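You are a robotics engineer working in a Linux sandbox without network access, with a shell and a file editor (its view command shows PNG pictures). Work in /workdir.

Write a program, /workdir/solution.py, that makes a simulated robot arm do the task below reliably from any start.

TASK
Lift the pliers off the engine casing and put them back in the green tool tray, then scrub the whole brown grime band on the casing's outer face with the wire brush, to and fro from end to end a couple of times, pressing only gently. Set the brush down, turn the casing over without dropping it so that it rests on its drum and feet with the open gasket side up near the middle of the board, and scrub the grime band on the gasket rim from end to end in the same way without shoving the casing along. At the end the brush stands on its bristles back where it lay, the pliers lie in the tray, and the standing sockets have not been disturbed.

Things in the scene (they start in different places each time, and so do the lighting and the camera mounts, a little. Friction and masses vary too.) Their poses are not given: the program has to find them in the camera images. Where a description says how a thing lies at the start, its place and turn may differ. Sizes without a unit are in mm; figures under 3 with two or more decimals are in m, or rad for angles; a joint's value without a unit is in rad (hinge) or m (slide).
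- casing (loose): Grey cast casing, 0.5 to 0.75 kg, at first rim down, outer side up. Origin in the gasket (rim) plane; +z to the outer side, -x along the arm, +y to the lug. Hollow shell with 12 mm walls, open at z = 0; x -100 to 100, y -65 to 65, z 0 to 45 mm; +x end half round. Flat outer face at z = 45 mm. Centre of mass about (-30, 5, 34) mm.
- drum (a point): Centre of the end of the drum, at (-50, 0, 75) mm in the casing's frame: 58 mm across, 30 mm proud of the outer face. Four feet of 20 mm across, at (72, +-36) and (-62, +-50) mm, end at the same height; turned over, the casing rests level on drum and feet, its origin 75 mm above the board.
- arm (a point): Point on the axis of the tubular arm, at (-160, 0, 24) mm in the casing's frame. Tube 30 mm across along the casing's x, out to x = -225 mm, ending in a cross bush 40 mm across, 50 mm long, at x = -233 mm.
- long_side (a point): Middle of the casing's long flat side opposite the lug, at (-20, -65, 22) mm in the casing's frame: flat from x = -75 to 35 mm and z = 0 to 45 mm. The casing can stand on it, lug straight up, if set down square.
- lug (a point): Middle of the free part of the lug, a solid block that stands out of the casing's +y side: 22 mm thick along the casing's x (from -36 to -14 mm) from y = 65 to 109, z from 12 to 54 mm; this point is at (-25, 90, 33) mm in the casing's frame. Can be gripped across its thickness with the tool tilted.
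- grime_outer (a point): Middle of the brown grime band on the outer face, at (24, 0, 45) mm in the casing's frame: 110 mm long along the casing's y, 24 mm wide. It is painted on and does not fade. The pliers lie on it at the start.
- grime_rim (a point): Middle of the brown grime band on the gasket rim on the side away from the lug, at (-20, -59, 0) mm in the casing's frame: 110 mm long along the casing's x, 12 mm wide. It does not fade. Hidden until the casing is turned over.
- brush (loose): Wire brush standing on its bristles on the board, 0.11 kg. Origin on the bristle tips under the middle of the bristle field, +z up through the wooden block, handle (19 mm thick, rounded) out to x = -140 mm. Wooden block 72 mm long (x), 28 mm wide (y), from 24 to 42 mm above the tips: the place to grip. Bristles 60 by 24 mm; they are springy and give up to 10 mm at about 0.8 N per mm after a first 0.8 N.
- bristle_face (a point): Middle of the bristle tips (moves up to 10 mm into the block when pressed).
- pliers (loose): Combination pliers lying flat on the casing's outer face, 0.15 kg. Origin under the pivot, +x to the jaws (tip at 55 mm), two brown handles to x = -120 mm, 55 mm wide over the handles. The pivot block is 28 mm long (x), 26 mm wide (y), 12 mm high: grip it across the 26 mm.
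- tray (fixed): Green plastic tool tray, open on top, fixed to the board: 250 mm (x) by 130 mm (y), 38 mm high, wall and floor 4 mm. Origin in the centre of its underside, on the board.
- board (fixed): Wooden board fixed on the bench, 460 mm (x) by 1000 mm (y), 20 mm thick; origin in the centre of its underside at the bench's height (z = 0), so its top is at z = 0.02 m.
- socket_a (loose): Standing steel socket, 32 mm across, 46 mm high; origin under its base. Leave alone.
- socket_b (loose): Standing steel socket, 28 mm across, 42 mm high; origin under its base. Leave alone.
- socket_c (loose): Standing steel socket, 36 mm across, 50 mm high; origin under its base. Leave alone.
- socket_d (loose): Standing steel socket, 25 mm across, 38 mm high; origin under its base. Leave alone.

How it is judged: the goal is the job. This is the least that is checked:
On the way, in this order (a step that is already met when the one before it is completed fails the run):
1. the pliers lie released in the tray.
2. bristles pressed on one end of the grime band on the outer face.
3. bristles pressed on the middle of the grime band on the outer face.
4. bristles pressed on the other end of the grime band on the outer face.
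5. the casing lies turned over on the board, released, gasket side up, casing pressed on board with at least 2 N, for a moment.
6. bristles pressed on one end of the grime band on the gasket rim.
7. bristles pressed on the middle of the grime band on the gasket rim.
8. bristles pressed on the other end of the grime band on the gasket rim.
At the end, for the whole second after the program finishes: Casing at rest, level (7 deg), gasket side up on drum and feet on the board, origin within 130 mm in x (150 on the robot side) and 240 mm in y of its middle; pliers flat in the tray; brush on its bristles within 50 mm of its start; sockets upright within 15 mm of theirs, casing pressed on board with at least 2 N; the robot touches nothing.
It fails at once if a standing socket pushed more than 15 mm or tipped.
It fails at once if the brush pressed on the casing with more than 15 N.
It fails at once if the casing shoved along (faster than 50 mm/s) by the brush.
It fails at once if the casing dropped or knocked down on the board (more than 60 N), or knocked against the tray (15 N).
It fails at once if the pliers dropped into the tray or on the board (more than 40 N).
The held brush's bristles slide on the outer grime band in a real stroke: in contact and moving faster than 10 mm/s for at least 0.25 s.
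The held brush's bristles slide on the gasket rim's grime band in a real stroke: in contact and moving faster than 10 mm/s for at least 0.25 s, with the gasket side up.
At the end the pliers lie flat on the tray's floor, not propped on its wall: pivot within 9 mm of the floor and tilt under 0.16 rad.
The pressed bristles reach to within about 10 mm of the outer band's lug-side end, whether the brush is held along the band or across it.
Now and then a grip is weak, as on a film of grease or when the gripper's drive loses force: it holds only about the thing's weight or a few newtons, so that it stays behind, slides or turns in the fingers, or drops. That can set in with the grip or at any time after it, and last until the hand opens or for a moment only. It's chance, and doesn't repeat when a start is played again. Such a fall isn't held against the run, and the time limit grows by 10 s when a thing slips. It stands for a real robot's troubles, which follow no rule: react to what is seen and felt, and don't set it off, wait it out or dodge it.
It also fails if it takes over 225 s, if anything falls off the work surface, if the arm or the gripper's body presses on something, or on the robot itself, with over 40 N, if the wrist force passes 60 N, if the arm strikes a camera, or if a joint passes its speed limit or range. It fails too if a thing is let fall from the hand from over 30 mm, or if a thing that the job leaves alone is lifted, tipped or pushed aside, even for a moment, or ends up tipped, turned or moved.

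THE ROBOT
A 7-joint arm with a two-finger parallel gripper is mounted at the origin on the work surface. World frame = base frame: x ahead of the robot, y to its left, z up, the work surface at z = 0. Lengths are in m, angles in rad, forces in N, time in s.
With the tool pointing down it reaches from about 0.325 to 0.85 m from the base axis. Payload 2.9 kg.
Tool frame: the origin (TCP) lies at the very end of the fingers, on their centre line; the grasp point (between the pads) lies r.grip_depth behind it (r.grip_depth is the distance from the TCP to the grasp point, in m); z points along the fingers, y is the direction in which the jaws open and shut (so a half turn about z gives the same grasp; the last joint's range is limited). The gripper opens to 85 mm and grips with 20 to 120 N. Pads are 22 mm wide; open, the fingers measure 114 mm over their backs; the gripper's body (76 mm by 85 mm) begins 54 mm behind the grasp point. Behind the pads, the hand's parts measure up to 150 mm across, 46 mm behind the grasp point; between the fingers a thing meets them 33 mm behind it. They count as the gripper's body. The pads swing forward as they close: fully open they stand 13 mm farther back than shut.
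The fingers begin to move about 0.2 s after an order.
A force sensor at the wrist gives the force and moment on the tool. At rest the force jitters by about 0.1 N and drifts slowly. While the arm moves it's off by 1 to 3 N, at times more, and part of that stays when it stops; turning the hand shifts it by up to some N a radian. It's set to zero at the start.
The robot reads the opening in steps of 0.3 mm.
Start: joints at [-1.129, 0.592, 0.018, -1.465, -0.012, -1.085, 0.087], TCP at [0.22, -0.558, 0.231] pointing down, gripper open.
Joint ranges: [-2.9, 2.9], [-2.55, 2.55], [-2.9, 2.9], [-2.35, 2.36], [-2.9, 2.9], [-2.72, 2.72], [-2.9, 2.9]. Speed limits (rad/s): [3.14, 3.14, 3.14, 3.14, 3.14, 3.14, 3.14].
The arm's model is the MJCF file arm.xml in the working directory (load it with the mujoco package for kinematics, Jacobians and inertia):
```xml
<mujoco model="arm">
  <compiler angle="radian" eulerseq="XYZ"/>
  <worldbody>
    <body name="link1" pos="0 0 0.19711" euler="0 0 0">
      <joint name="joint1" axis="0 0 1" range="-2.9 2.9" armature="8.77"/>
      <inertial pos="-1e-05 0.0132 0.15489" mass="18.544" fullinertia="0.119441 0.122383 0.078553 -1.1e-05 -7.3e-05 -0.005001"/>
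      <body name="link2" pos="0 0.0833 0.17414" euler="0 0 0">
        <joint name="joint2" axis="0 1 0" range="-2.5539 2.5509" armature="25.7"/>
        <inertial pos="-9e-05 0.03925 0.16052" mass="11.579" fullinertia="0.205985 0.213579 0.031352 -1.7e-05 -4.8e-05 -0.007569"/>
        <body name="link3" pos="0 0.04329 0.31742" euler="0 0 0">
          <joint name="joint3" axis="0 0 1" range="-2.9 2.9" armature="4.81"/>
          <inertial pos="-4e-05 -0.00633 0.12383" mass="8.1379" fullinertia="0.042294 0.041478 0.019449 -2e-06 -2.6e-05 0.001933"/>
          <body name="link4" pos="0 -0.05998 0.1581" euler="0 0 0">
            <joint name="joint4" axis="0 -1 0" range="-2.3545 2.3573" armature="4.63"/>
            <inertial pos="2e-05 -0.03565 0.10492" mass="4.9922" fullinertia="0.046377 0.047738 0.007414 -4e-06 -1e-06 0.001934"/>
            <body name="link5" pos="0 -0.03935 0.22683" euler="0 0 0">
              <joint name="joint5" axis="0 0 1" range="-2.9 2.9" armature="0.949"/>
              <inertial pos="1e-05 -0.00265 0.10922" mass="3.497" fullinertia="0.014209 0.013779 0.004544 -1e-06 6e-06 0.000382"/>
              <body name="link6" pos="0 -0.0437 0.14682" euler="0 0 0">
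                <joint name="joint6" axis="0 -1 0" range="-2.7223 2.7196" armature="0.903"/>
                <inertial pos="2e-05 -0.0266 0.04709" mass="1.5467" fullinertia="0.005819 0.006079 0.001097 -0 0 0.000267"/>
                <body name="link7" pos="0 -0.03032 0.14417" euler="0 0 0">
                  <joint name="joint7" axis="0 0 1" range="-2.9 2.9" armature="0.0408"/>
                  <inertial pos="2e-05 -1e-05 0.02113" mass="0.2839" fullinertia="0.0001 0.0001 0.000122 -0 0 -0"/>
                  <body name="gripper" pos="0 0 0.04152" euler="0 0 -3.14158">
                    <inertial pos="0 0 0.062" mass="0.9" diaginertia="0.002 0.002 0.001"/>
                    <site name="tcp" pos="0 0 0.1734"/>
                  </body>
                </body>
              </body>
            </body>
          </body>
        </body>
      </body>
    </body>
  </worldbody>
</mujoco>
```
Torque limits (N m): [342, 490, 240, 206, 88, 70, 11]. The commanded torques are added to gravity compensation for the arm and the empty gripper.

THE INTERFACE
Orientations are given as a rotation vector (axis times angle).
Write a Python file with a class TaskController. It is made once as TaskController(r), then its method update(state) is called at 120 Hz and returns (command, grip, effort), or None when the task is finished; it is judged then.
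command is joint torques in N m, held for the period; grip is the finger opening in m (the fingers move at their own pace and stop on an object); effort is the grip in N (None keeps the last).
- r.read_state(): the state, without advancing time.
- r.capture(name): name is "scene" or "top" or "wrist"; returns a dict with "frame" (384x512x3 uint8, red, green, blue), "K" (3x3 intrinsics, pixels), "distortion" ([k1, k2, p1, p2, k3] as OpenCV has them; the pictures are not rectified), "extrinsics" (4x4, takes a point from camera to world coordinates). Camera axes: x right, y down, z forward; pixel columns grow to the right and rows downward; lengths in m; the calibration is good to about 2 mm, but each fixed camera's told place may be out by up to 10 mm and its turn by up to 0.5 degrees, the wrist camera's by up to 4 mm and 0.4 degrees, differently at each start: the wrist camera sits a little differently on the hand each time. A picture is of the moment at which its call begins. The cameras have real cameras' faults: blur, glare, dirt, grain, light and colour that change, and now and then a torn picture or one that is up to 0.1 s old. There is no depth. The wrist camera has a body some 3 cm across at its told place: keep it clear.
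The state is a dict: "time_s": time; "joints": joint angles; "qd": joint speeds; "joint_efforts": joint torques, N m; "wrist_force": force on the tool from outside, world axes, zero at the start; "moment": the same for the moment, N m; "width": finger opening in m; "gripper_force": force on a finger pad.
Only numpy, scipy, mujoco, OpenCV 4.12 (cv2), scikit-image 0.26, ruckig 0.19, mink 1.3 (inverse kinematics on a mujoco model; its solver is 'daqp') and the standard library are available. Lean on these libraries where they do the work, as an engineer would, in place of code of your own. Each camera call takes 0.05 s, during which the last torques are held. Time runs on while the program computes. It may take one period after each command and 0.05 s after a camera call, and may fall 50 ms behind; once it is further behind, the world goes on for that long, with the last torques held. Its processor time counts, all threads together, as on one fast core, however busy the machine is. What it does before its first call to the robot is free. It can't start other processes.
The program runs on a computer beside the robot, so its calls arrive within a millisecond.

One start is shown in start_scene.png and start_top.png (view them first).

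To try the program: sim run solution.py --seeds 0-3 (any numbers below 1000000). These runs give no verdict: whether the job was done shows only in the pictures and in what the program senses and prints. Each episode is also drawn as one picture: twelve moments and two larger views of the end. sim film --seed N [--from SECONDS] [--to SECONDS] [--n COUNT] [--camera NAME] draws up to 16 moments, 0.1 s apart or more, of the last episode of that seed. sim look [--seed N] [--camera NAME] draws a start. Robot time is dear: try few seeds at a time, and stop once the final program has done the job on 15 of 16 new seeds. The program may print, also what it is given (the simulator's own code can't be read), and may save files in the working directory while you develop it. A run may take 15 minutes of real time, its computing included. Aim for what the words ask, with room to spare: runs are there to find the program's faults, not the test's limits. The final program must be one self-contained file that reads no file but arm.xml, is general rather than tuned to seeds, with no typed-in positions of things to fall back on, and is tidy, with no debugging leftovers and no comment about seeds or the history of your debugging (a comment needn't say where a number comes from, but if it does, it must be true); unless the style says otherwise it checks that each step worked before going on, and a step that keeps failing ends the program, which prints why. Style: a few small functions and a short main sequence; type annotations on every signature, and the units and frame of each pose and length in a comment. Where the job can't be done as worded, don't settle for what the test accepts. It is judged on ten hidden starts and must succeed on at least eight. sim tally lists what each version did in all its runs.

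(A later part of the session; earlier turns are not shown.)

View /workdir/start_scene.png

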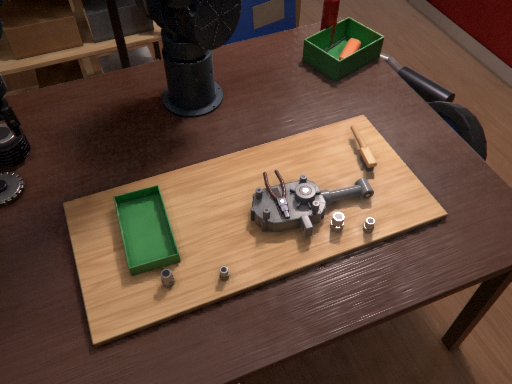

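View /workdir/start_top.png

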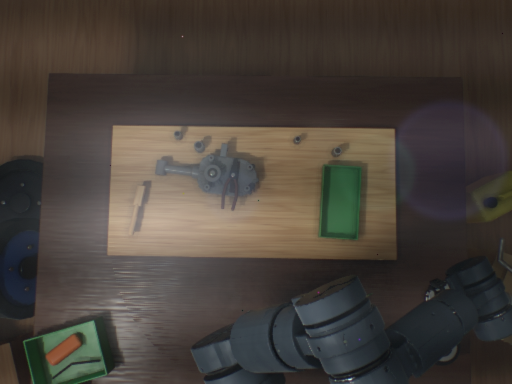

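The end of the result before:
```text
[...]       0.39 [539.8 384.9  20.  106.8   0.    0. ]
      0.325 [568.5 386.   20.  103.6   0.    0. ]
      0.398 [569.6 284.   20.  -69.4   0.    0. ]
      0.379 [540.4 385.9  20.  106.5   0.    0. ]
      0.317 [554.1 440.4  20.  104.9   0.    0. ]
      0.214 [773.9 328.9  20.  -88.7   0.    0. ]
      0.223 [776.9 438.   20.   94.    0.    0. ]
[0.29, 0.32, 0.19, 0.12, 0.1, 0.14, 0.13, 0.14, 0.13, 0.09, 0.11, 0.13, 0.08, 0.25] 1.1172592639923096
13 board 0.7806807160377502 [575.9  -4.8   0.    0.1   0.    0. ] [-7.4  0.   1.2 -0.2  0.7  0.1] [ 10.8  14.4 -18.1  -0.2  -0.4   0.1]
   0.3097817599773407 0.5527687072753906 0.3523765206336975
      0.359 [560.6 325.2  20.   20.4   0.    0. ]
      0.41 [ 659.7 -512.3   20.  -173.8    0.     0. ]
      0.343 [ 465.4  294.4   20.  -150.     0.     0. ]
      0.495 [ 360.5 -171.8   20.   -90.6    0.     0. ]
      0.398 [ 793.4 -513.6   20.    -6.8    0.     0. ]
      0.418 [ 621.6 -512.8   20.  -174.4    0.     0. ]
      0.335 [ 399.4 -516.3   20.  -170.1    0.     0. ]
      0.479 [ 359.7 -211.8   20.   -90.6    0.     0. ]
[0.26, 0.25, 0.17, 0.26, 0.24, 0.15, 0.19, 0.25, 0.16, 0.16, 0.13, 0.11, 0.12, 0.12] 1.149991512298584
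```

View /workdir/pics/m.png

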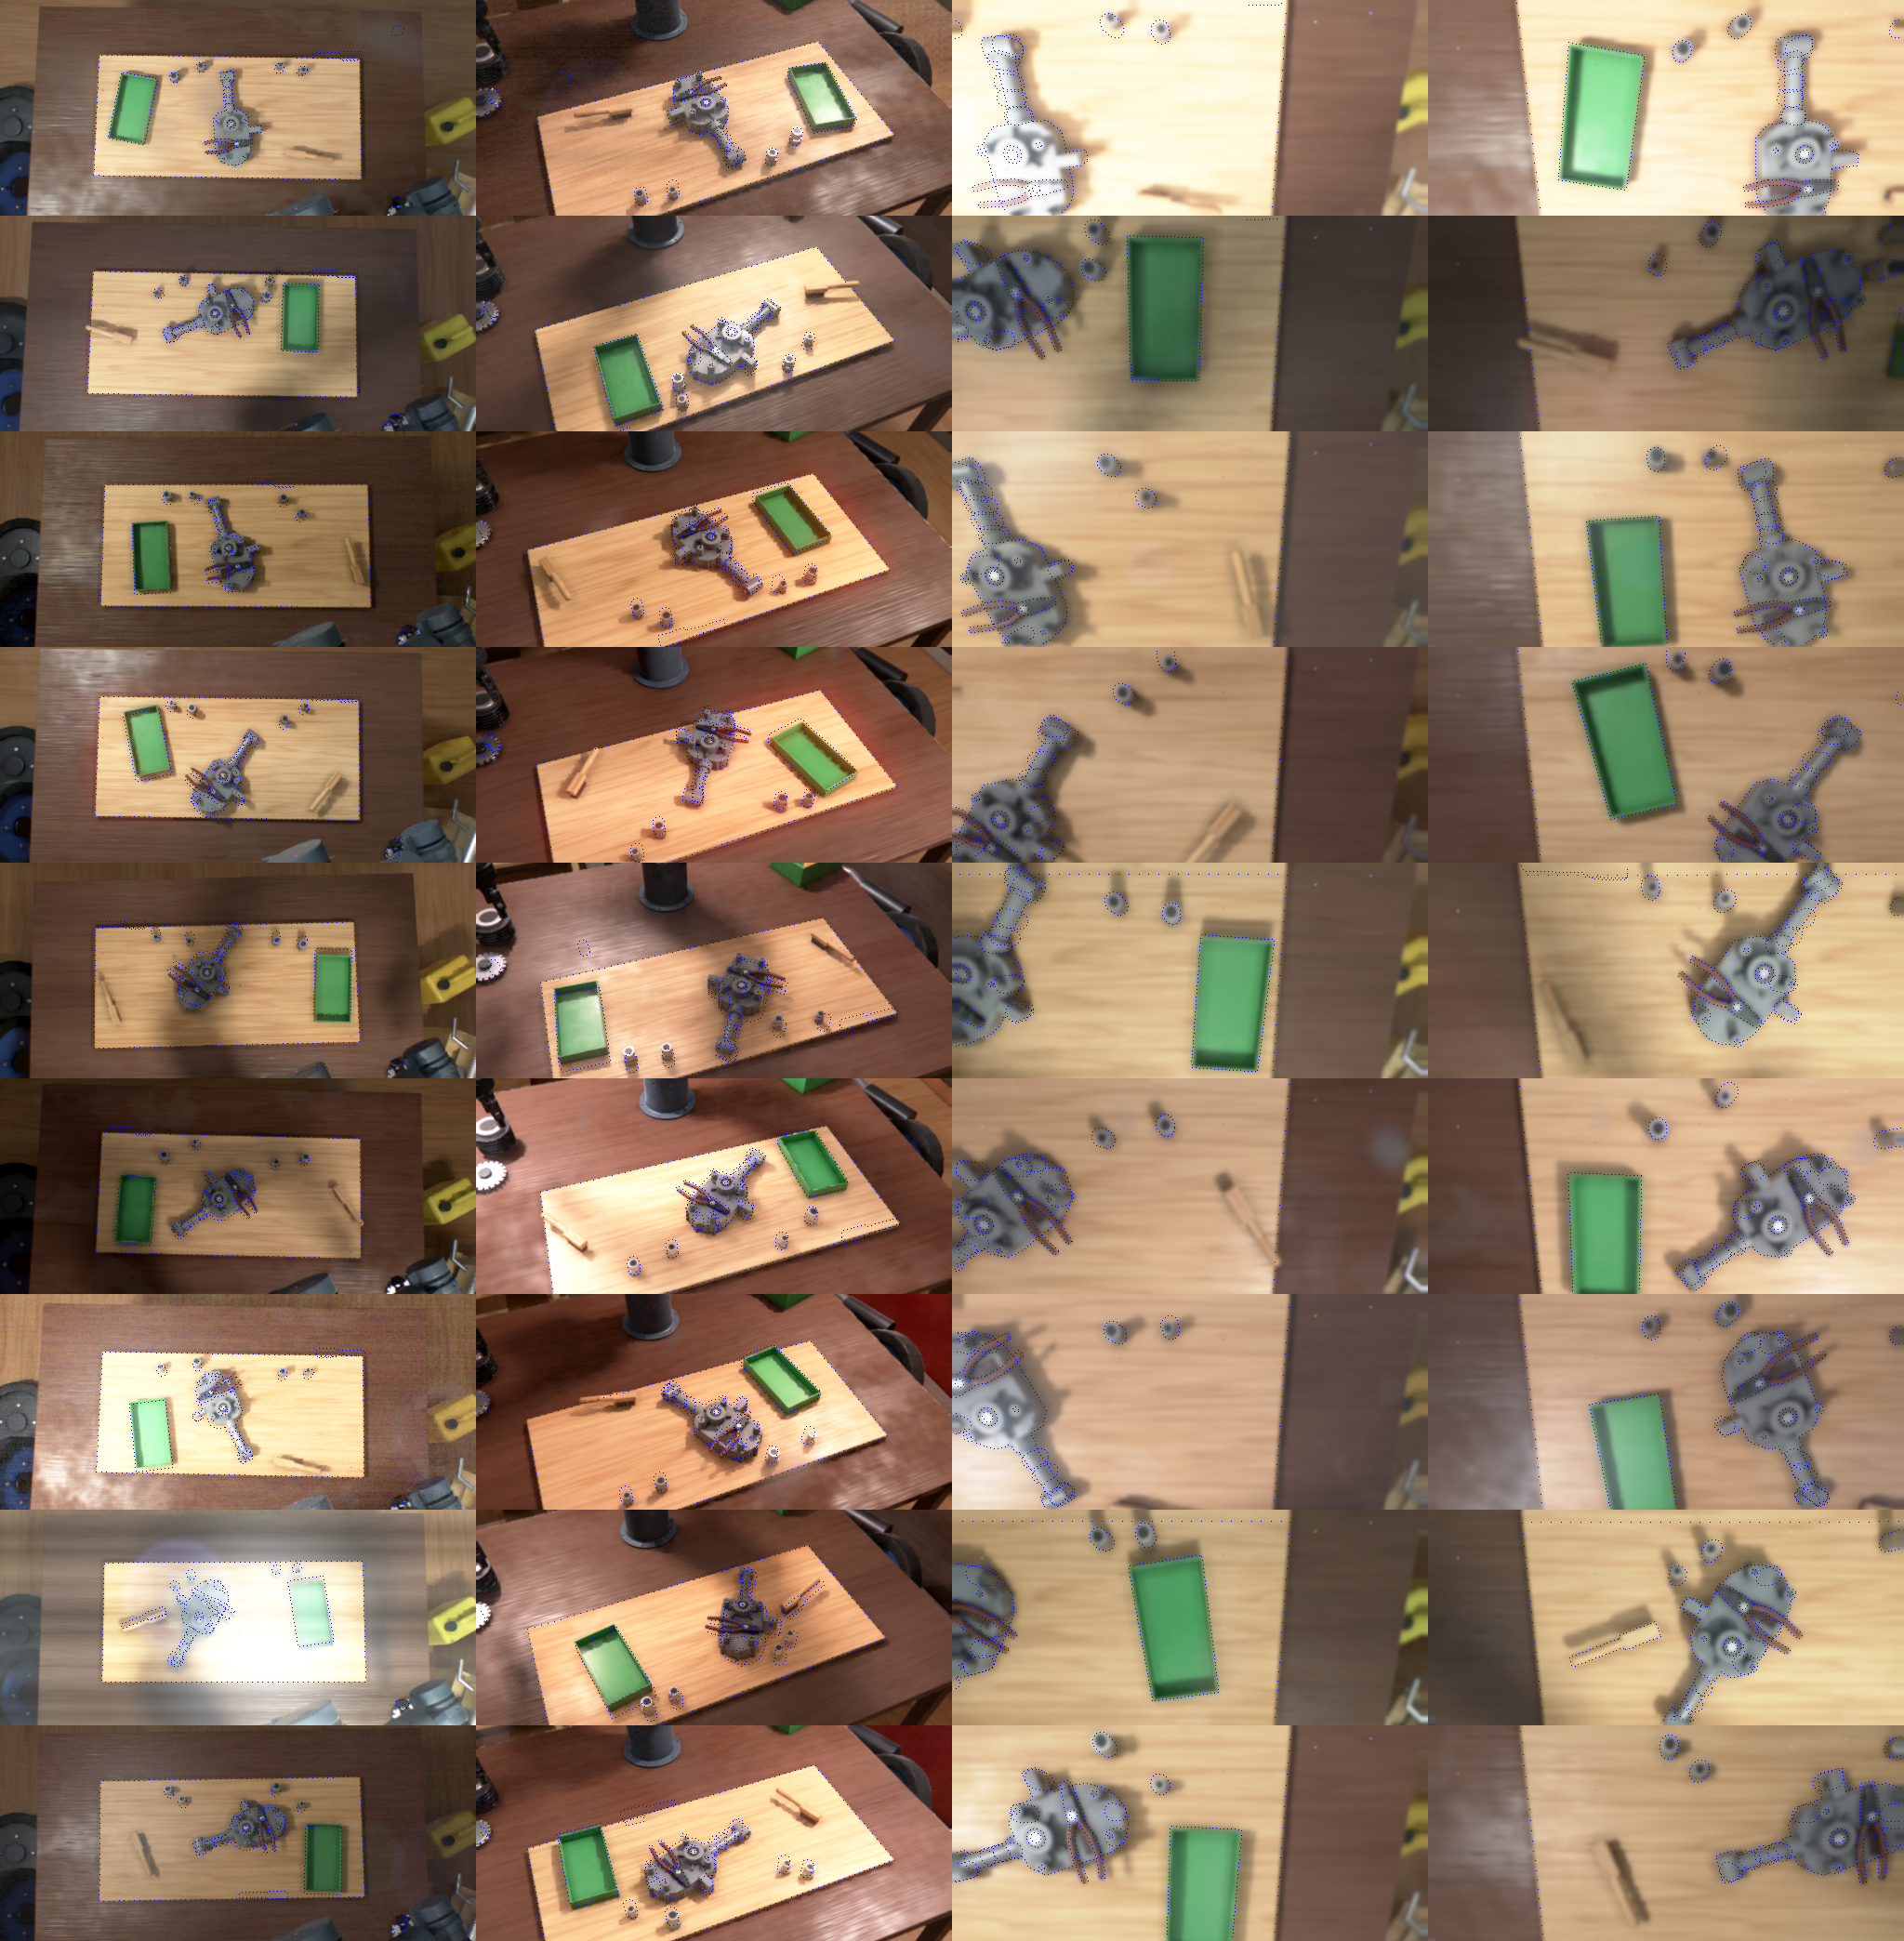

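```bash
cd /workdir; PYTHONPATH=dev python - <<'E'
from ed import ed
ed('src/20_vision.py',
'''CLEAR_ROWS = 232  # rows of a wrist picture that the fingers never cover
''','''FINGER_ROW, PALM_ROW, FINGER_GAP = 232, 325, (120, 290)  # px, where the open hand shows in a wrist picture
''','self.image[:CLEAR_ROWS]','self.image[:PALM_ROW]',
'''        return ((pixels > 3) & (pixels < np.array(self.image.shape[1::-1]) - 4)).all(axis=-1)
''','''        u, v, (rows, columns) = pixels[..., 0], pixels[..., 1], self.image.shape[:2]
        seen = (u > 3) & (v > 3) & (u < columns - 4) & (v < rows - 4)
        if self.camera == "wrist":
            seen &= (v < FINGER_ROW) | ((u > FINGER_GAP[0]) & (u < FINGER_GAP[1]))
        return seen

    def discount_border(self, board: Frame) -> None:
        """Keep the board's own outline from passing for that of a wooden thing."""
        corners = apply(board, BOARD.corners[[1, 3, 7, 5, 1]])
        for start, end in pairwise(corners):
            pixels = self.project(np.linspace(start, end, 30))
            pixels = np.rint(pixels[np.abs(pixels).max(axis=1) < 900]).astype(np.int32)
            for shade, value in (("wood", 0), ("clutter", 1)):
                cv2.polylines(self.shades[shade], [pixels], False, value, 15 if self.camera == "wrist" else 7)
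''',
'''"grey": greyness,
''','''"grey": greyness,
            "clutter": greyness + greenness,
''','view.shades["green"] + view.shades["grey"]','view.shades["clutter"]',
'views: list[View], turns: int = 48)','views: list[View], area: Array, turns: int = 48)','''    while True:
        turn, row''','''    match[:, ~area] = -9
    while True:
        turn, row''','but anywhere and at any yaw','at any yaw, in the map cells `area`',
'views: list[View], count: int = 2','views: list[View], area: Array, count: int = 2','candidates(shape, rest, views)','candidates(shape, rest, views, area)',
'''    plane = np.stack(np.meshgrid(MAP_X, MAP_Y, [height], indexing="ij"), axis=-1)[:, :, 0]
''','''    plane = MAP + (0, 0, height)
''','''MAP_X, MAP_Y = np.arange(0.2, 0.9, CELL), np.arange(-0.64, 0.64, CELL)  # m, the arm's workspace''','''MAP = np.moveaxis(np.mgrid[0.2:0.9:CELL, -0.64:0.64:CELL, 0:1][..., 0], 0, -1)  # m, the arm's workspace''','(MAP_X[row], MAP_Y[column], 0)','MAP[row, column]',
'''def search(''','''def over(shape: Shape, where: Frame, points: Array, margin: float) -> Array:
    """Which world points lie over the thing's bounding rectangle, grown by `margin` (m)."""
    local = apply(np.linalg.inv(where), points)[..., :2]
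    low, high = shape.corners[:, :2].min(axis=0), shape.corners[:, :2].max(axis=0)
    return ((local > low - margin) & (local < high + margin)).all(axis=-1)


def search(''')
ed('src/10_shapes.py','''
    def spans(''','''        self.cloud = np.concatenate([self._fill(part) for part in self.parts])
        self.cloud = self.cloud[np.unique(np.rint(self.cloud / 0.012), axis=0, return_index=True)[1]]

    @staticmethod
    def _fill(corners: Array) -> Array:
        """The corners of a part and points about 15 mm apart on the lines between them."""
        steps = np.linspace(0, 1, min(int(np.ptp(corners, axis=0).max() / 0.015) + 2, 20))[:, None, None, None]
        return (corners[:, None] * steps + corners * (1 - steps)).reshape(-1, 3)

    def spans(''')
ed('dev/m2.py','search(BOARD,[np.eye(4)],V,1)','search(BOARD,[np.eye(4)],V,MAP[...,0]>0,1)','    c=search(','    [v.discount_border(b.where) for v in V];A=over(BOARD,b.where,MAP,-.01)\n    c=search(','],V);','],V,A);','],V,1)','],V,A,1)','BRUSH.resting(),V)','BRUSH.resting(),V,A)',
"    S=[","    A&=cKDTree(apply(c.where,CASING.cloud)[:,:2]).query(MAP[...,:2],distance_upper_bound=.03)[0]>.022\n    S=[",'V,1)),14','V,A,1)),6','for x in S]\n','for x in S[:4]]\n',"for r in R: print('     ',round(r.score,3),ps(r.where))","for i,r in sorted(enumerate(R),key=lambda x:-x[1].score)[:4]: print('     ',i,round(r.score,3),ps(r.where))")
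E
python dev/m2.py
```

View /workdir/pics/m.png

```text
0 board 0.7910701632499695 [556.4   1.7   0.   -0.    0.    0. ] [ 0.3  5.7  1.1 -0.4 -0.1  0.1] [ 0.9 -3.7  7.7  0.1 -0.1 -0.4]
   0.3395027220249176 0.525642454624176 0.3904913067817688
      0 0.393 [ 421.9 -355.7   20.   -99.9    0.     0. ]
      1 0.378 [ 417.4 -383.7   20.  -100.1    0.     0. ]
      6 0.368 [ 422.7 -351.5   20.   -99.9    0.     0. ]
      5 0.338 [ 438.2 -274.6   20.    82.9    0.     0. ]
[0.35, 0.35, 0.28, 0.19, 0.12, 0.06] 1.1860382556915283
1 board 0.7817685008049011 [557.9   3.2   0.   -0.    0.    0. ] [-2.8 -3.3 -7.2  0.   0.5  0.1] [-0.4 -9.7 -1.4  0.2 -0.   0. ]
   0.39096152782440186 0.6167993545532227 0.39125269651412964
      6 0.354 [ 560.2  357.4   20.  -108.1    0.     0. ]
      0 0.351 [ 560.   357.1   20.  -108.3    0.     0. ]
      4 0.321 [585.3 458.   20.   85.2   0.    0. ]
      5 0.315 [578.6 473.5  20.   89.7   0.    0. ]
[0.29, 0.41, 0.35, 0.23, 0.1, 0.06] 1.14790940284729
2 board 0.8174189329147339 [558.6  -2.9   0.   -0.1   0.    0. ] [ 6.2 11.8  3.  -0.1  0.   0.1] [-6.3 -1.2 -5.8  0.3 -0.1 -0.3]
   0.3874260187149048 0.4876570701599121 0.4121205508708954
      0 0.413 [ 445.  -447.7   20.  -164.6    0.     0. ]
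      2 0.335 [431.3 222.1  20.  175.4   0.    0. ]
      4 0.325 [608.8 233.3  20.   11.6   0.    0. ]
      5 0.319 [537.7 228.2  20.   12.4   0.    0. ]
[0.39, 0.27, 0.21, 0.3, 0.15, 0.08] 1.1589584350585938
3 board 0.8018776178359985 [559.4   1.2   0.    0.    0.    0. ] [10.9  9.5  3.2  0.  -0.7  0.3] [ -8.  -16.2  -2.8  -0.1   0.4  -0.4]
   0.3961144685745239 0.5031149983406067 0.5095255374908447
      0 0.498 [ 477.7 -394.4   20.   -37.7    0.     0. ]
      5 0.49 [ 477.8 -394.5   20.   -37.7    0.     0. ]
      2 0.372 [ 393.8 -339.4   20.   145.6    0.     0. ]
      3 0.372 [ 403.8 -329.    20.   136.7    0.     0. ]
[0.31, 0.33, 0.26, 0.22, 0.06, 0.06] 1.1790316104888916
4 board 0.771540105342865 [562.    0.3   0.    0.1   0.    0. ] [  0.1   2.3 -11.   -0.5   0.1   0.4] [ 2.7  1.4 -3.6 -0.2  0.1 -0.4]
   0.41142696142196655 0.584752082824707 0.44635307788848877
      0 0.379 [ 450.1  419.6   20.  -160.6    0.     0. ]
      2 0.307 [ 709.6 -348.1   20.    84.4    0.     0. ]
      1 0.297 [546.3 456.6  20.   23.2   0.    0. ]
      5 0.289 [ 702.3 -452.6   20.   -91.     0.     0. ]
[0.36, 0.41, 0.29, 0.24, 0.08, 0.11] 1.1957604885101318
8 board 0.8039073944091797 [559.   -1.4   0.   -0.    0.    0. ] [ 2.4  6.8  3.6 -0.1 -0.3  0.2] [ -5.  -14.2   1.8  -0.2   0.2   0.1]
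   0.37991008162498474 0.6503878235816956 0.5050424933433533
      1 0.335 [634.5 292.3  20.  -90.5   0.    0. ]
      3 0.312 [658.3 370.2  20.   90.4   0.    0. ]
      0 0.311 [659.6 414.   20.   89.    0.    0. ]
      6 0.284 [654.7 300.2  20.  -90.8   0.    0. ]
[0.41, 0.43, 0.27, 0.24, 0.08, 0.04] 1.2237298488616943
9 board 0.7481955289840698 [563.  -3.   0.  -0.   0.   0.] [ 5.8  5.5 -1.8 -0.2  0.1 -0. ] [-7.2 11.  -6.   0.3  0.1  0.1]
   0.35974419116973877 0.5349690318107605 0.39269348978996277
      6 0.384 [ 398.9 -230.7   20.    81.     0.     0. ]
      0 0.362 [ 404.1 -204.9   20.    81.     0.     0. ]
      2 0.338 [ 377.7 -305.    20.  -103.6    0.     0. ]
      5 0.338 [ 377.7 -305.1   20.  -103.7    0.     0. ]
[0.4, 0.24, 0.35, 0.23, 0.14, 0.12] 1.2090823650360107
11 board 0.7224359512329102 [558.3  -5.2   0.    0.    0.    0. ] [10.5  1.1 -2.6  0.  -0.1  0.5] [-4.9 -6.7 -6.1 -0.1  0.5 -0.3]
   0.3719506859779358 0.5552904605865479 0.3655468225479126
      0 0.494 [569.5 283.5  20.  -69.4   0.    0. ]
      4 0.49 [569.6 283.3  20.  -69.4   0.    0. ]
      6 0.476 [569.3 284.2  20.  -69.3   0.    0. ]
      1 0.401 [539.6 384.8  20.  107.    0.    0. ]
[0.35, 0.22, 0.35, 0.23, 0.02, 0.14] 1.2294707298278809
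13 board 0.7705690860748291 [562.4  -4.8   0.   -0.    0.    0. ] [ 7.6 -0.3 -0.2 -0.1  0.2 -0.4] [  6.7   2.8 -10.7  -0.1  -0.4   0. ]
   0.4048234224319458 0.6621357798576355 0.3888099491596222
      2 0.392 [560.6 325.9  20.   20.6   0.    0. ]
      0 0.386 [560.5 325.8  20.   20.7   0.    0. ]
      7 0.385 [ 464.6  294.5   20.  -150.2    0.     0. ]
      1 0.381 [ 464.4  295.    20.  -150.2    0.     0. ]
[0.37, 0.23, 0.28, 0.31, 0.04, 0.05] 1.250941514968872
```

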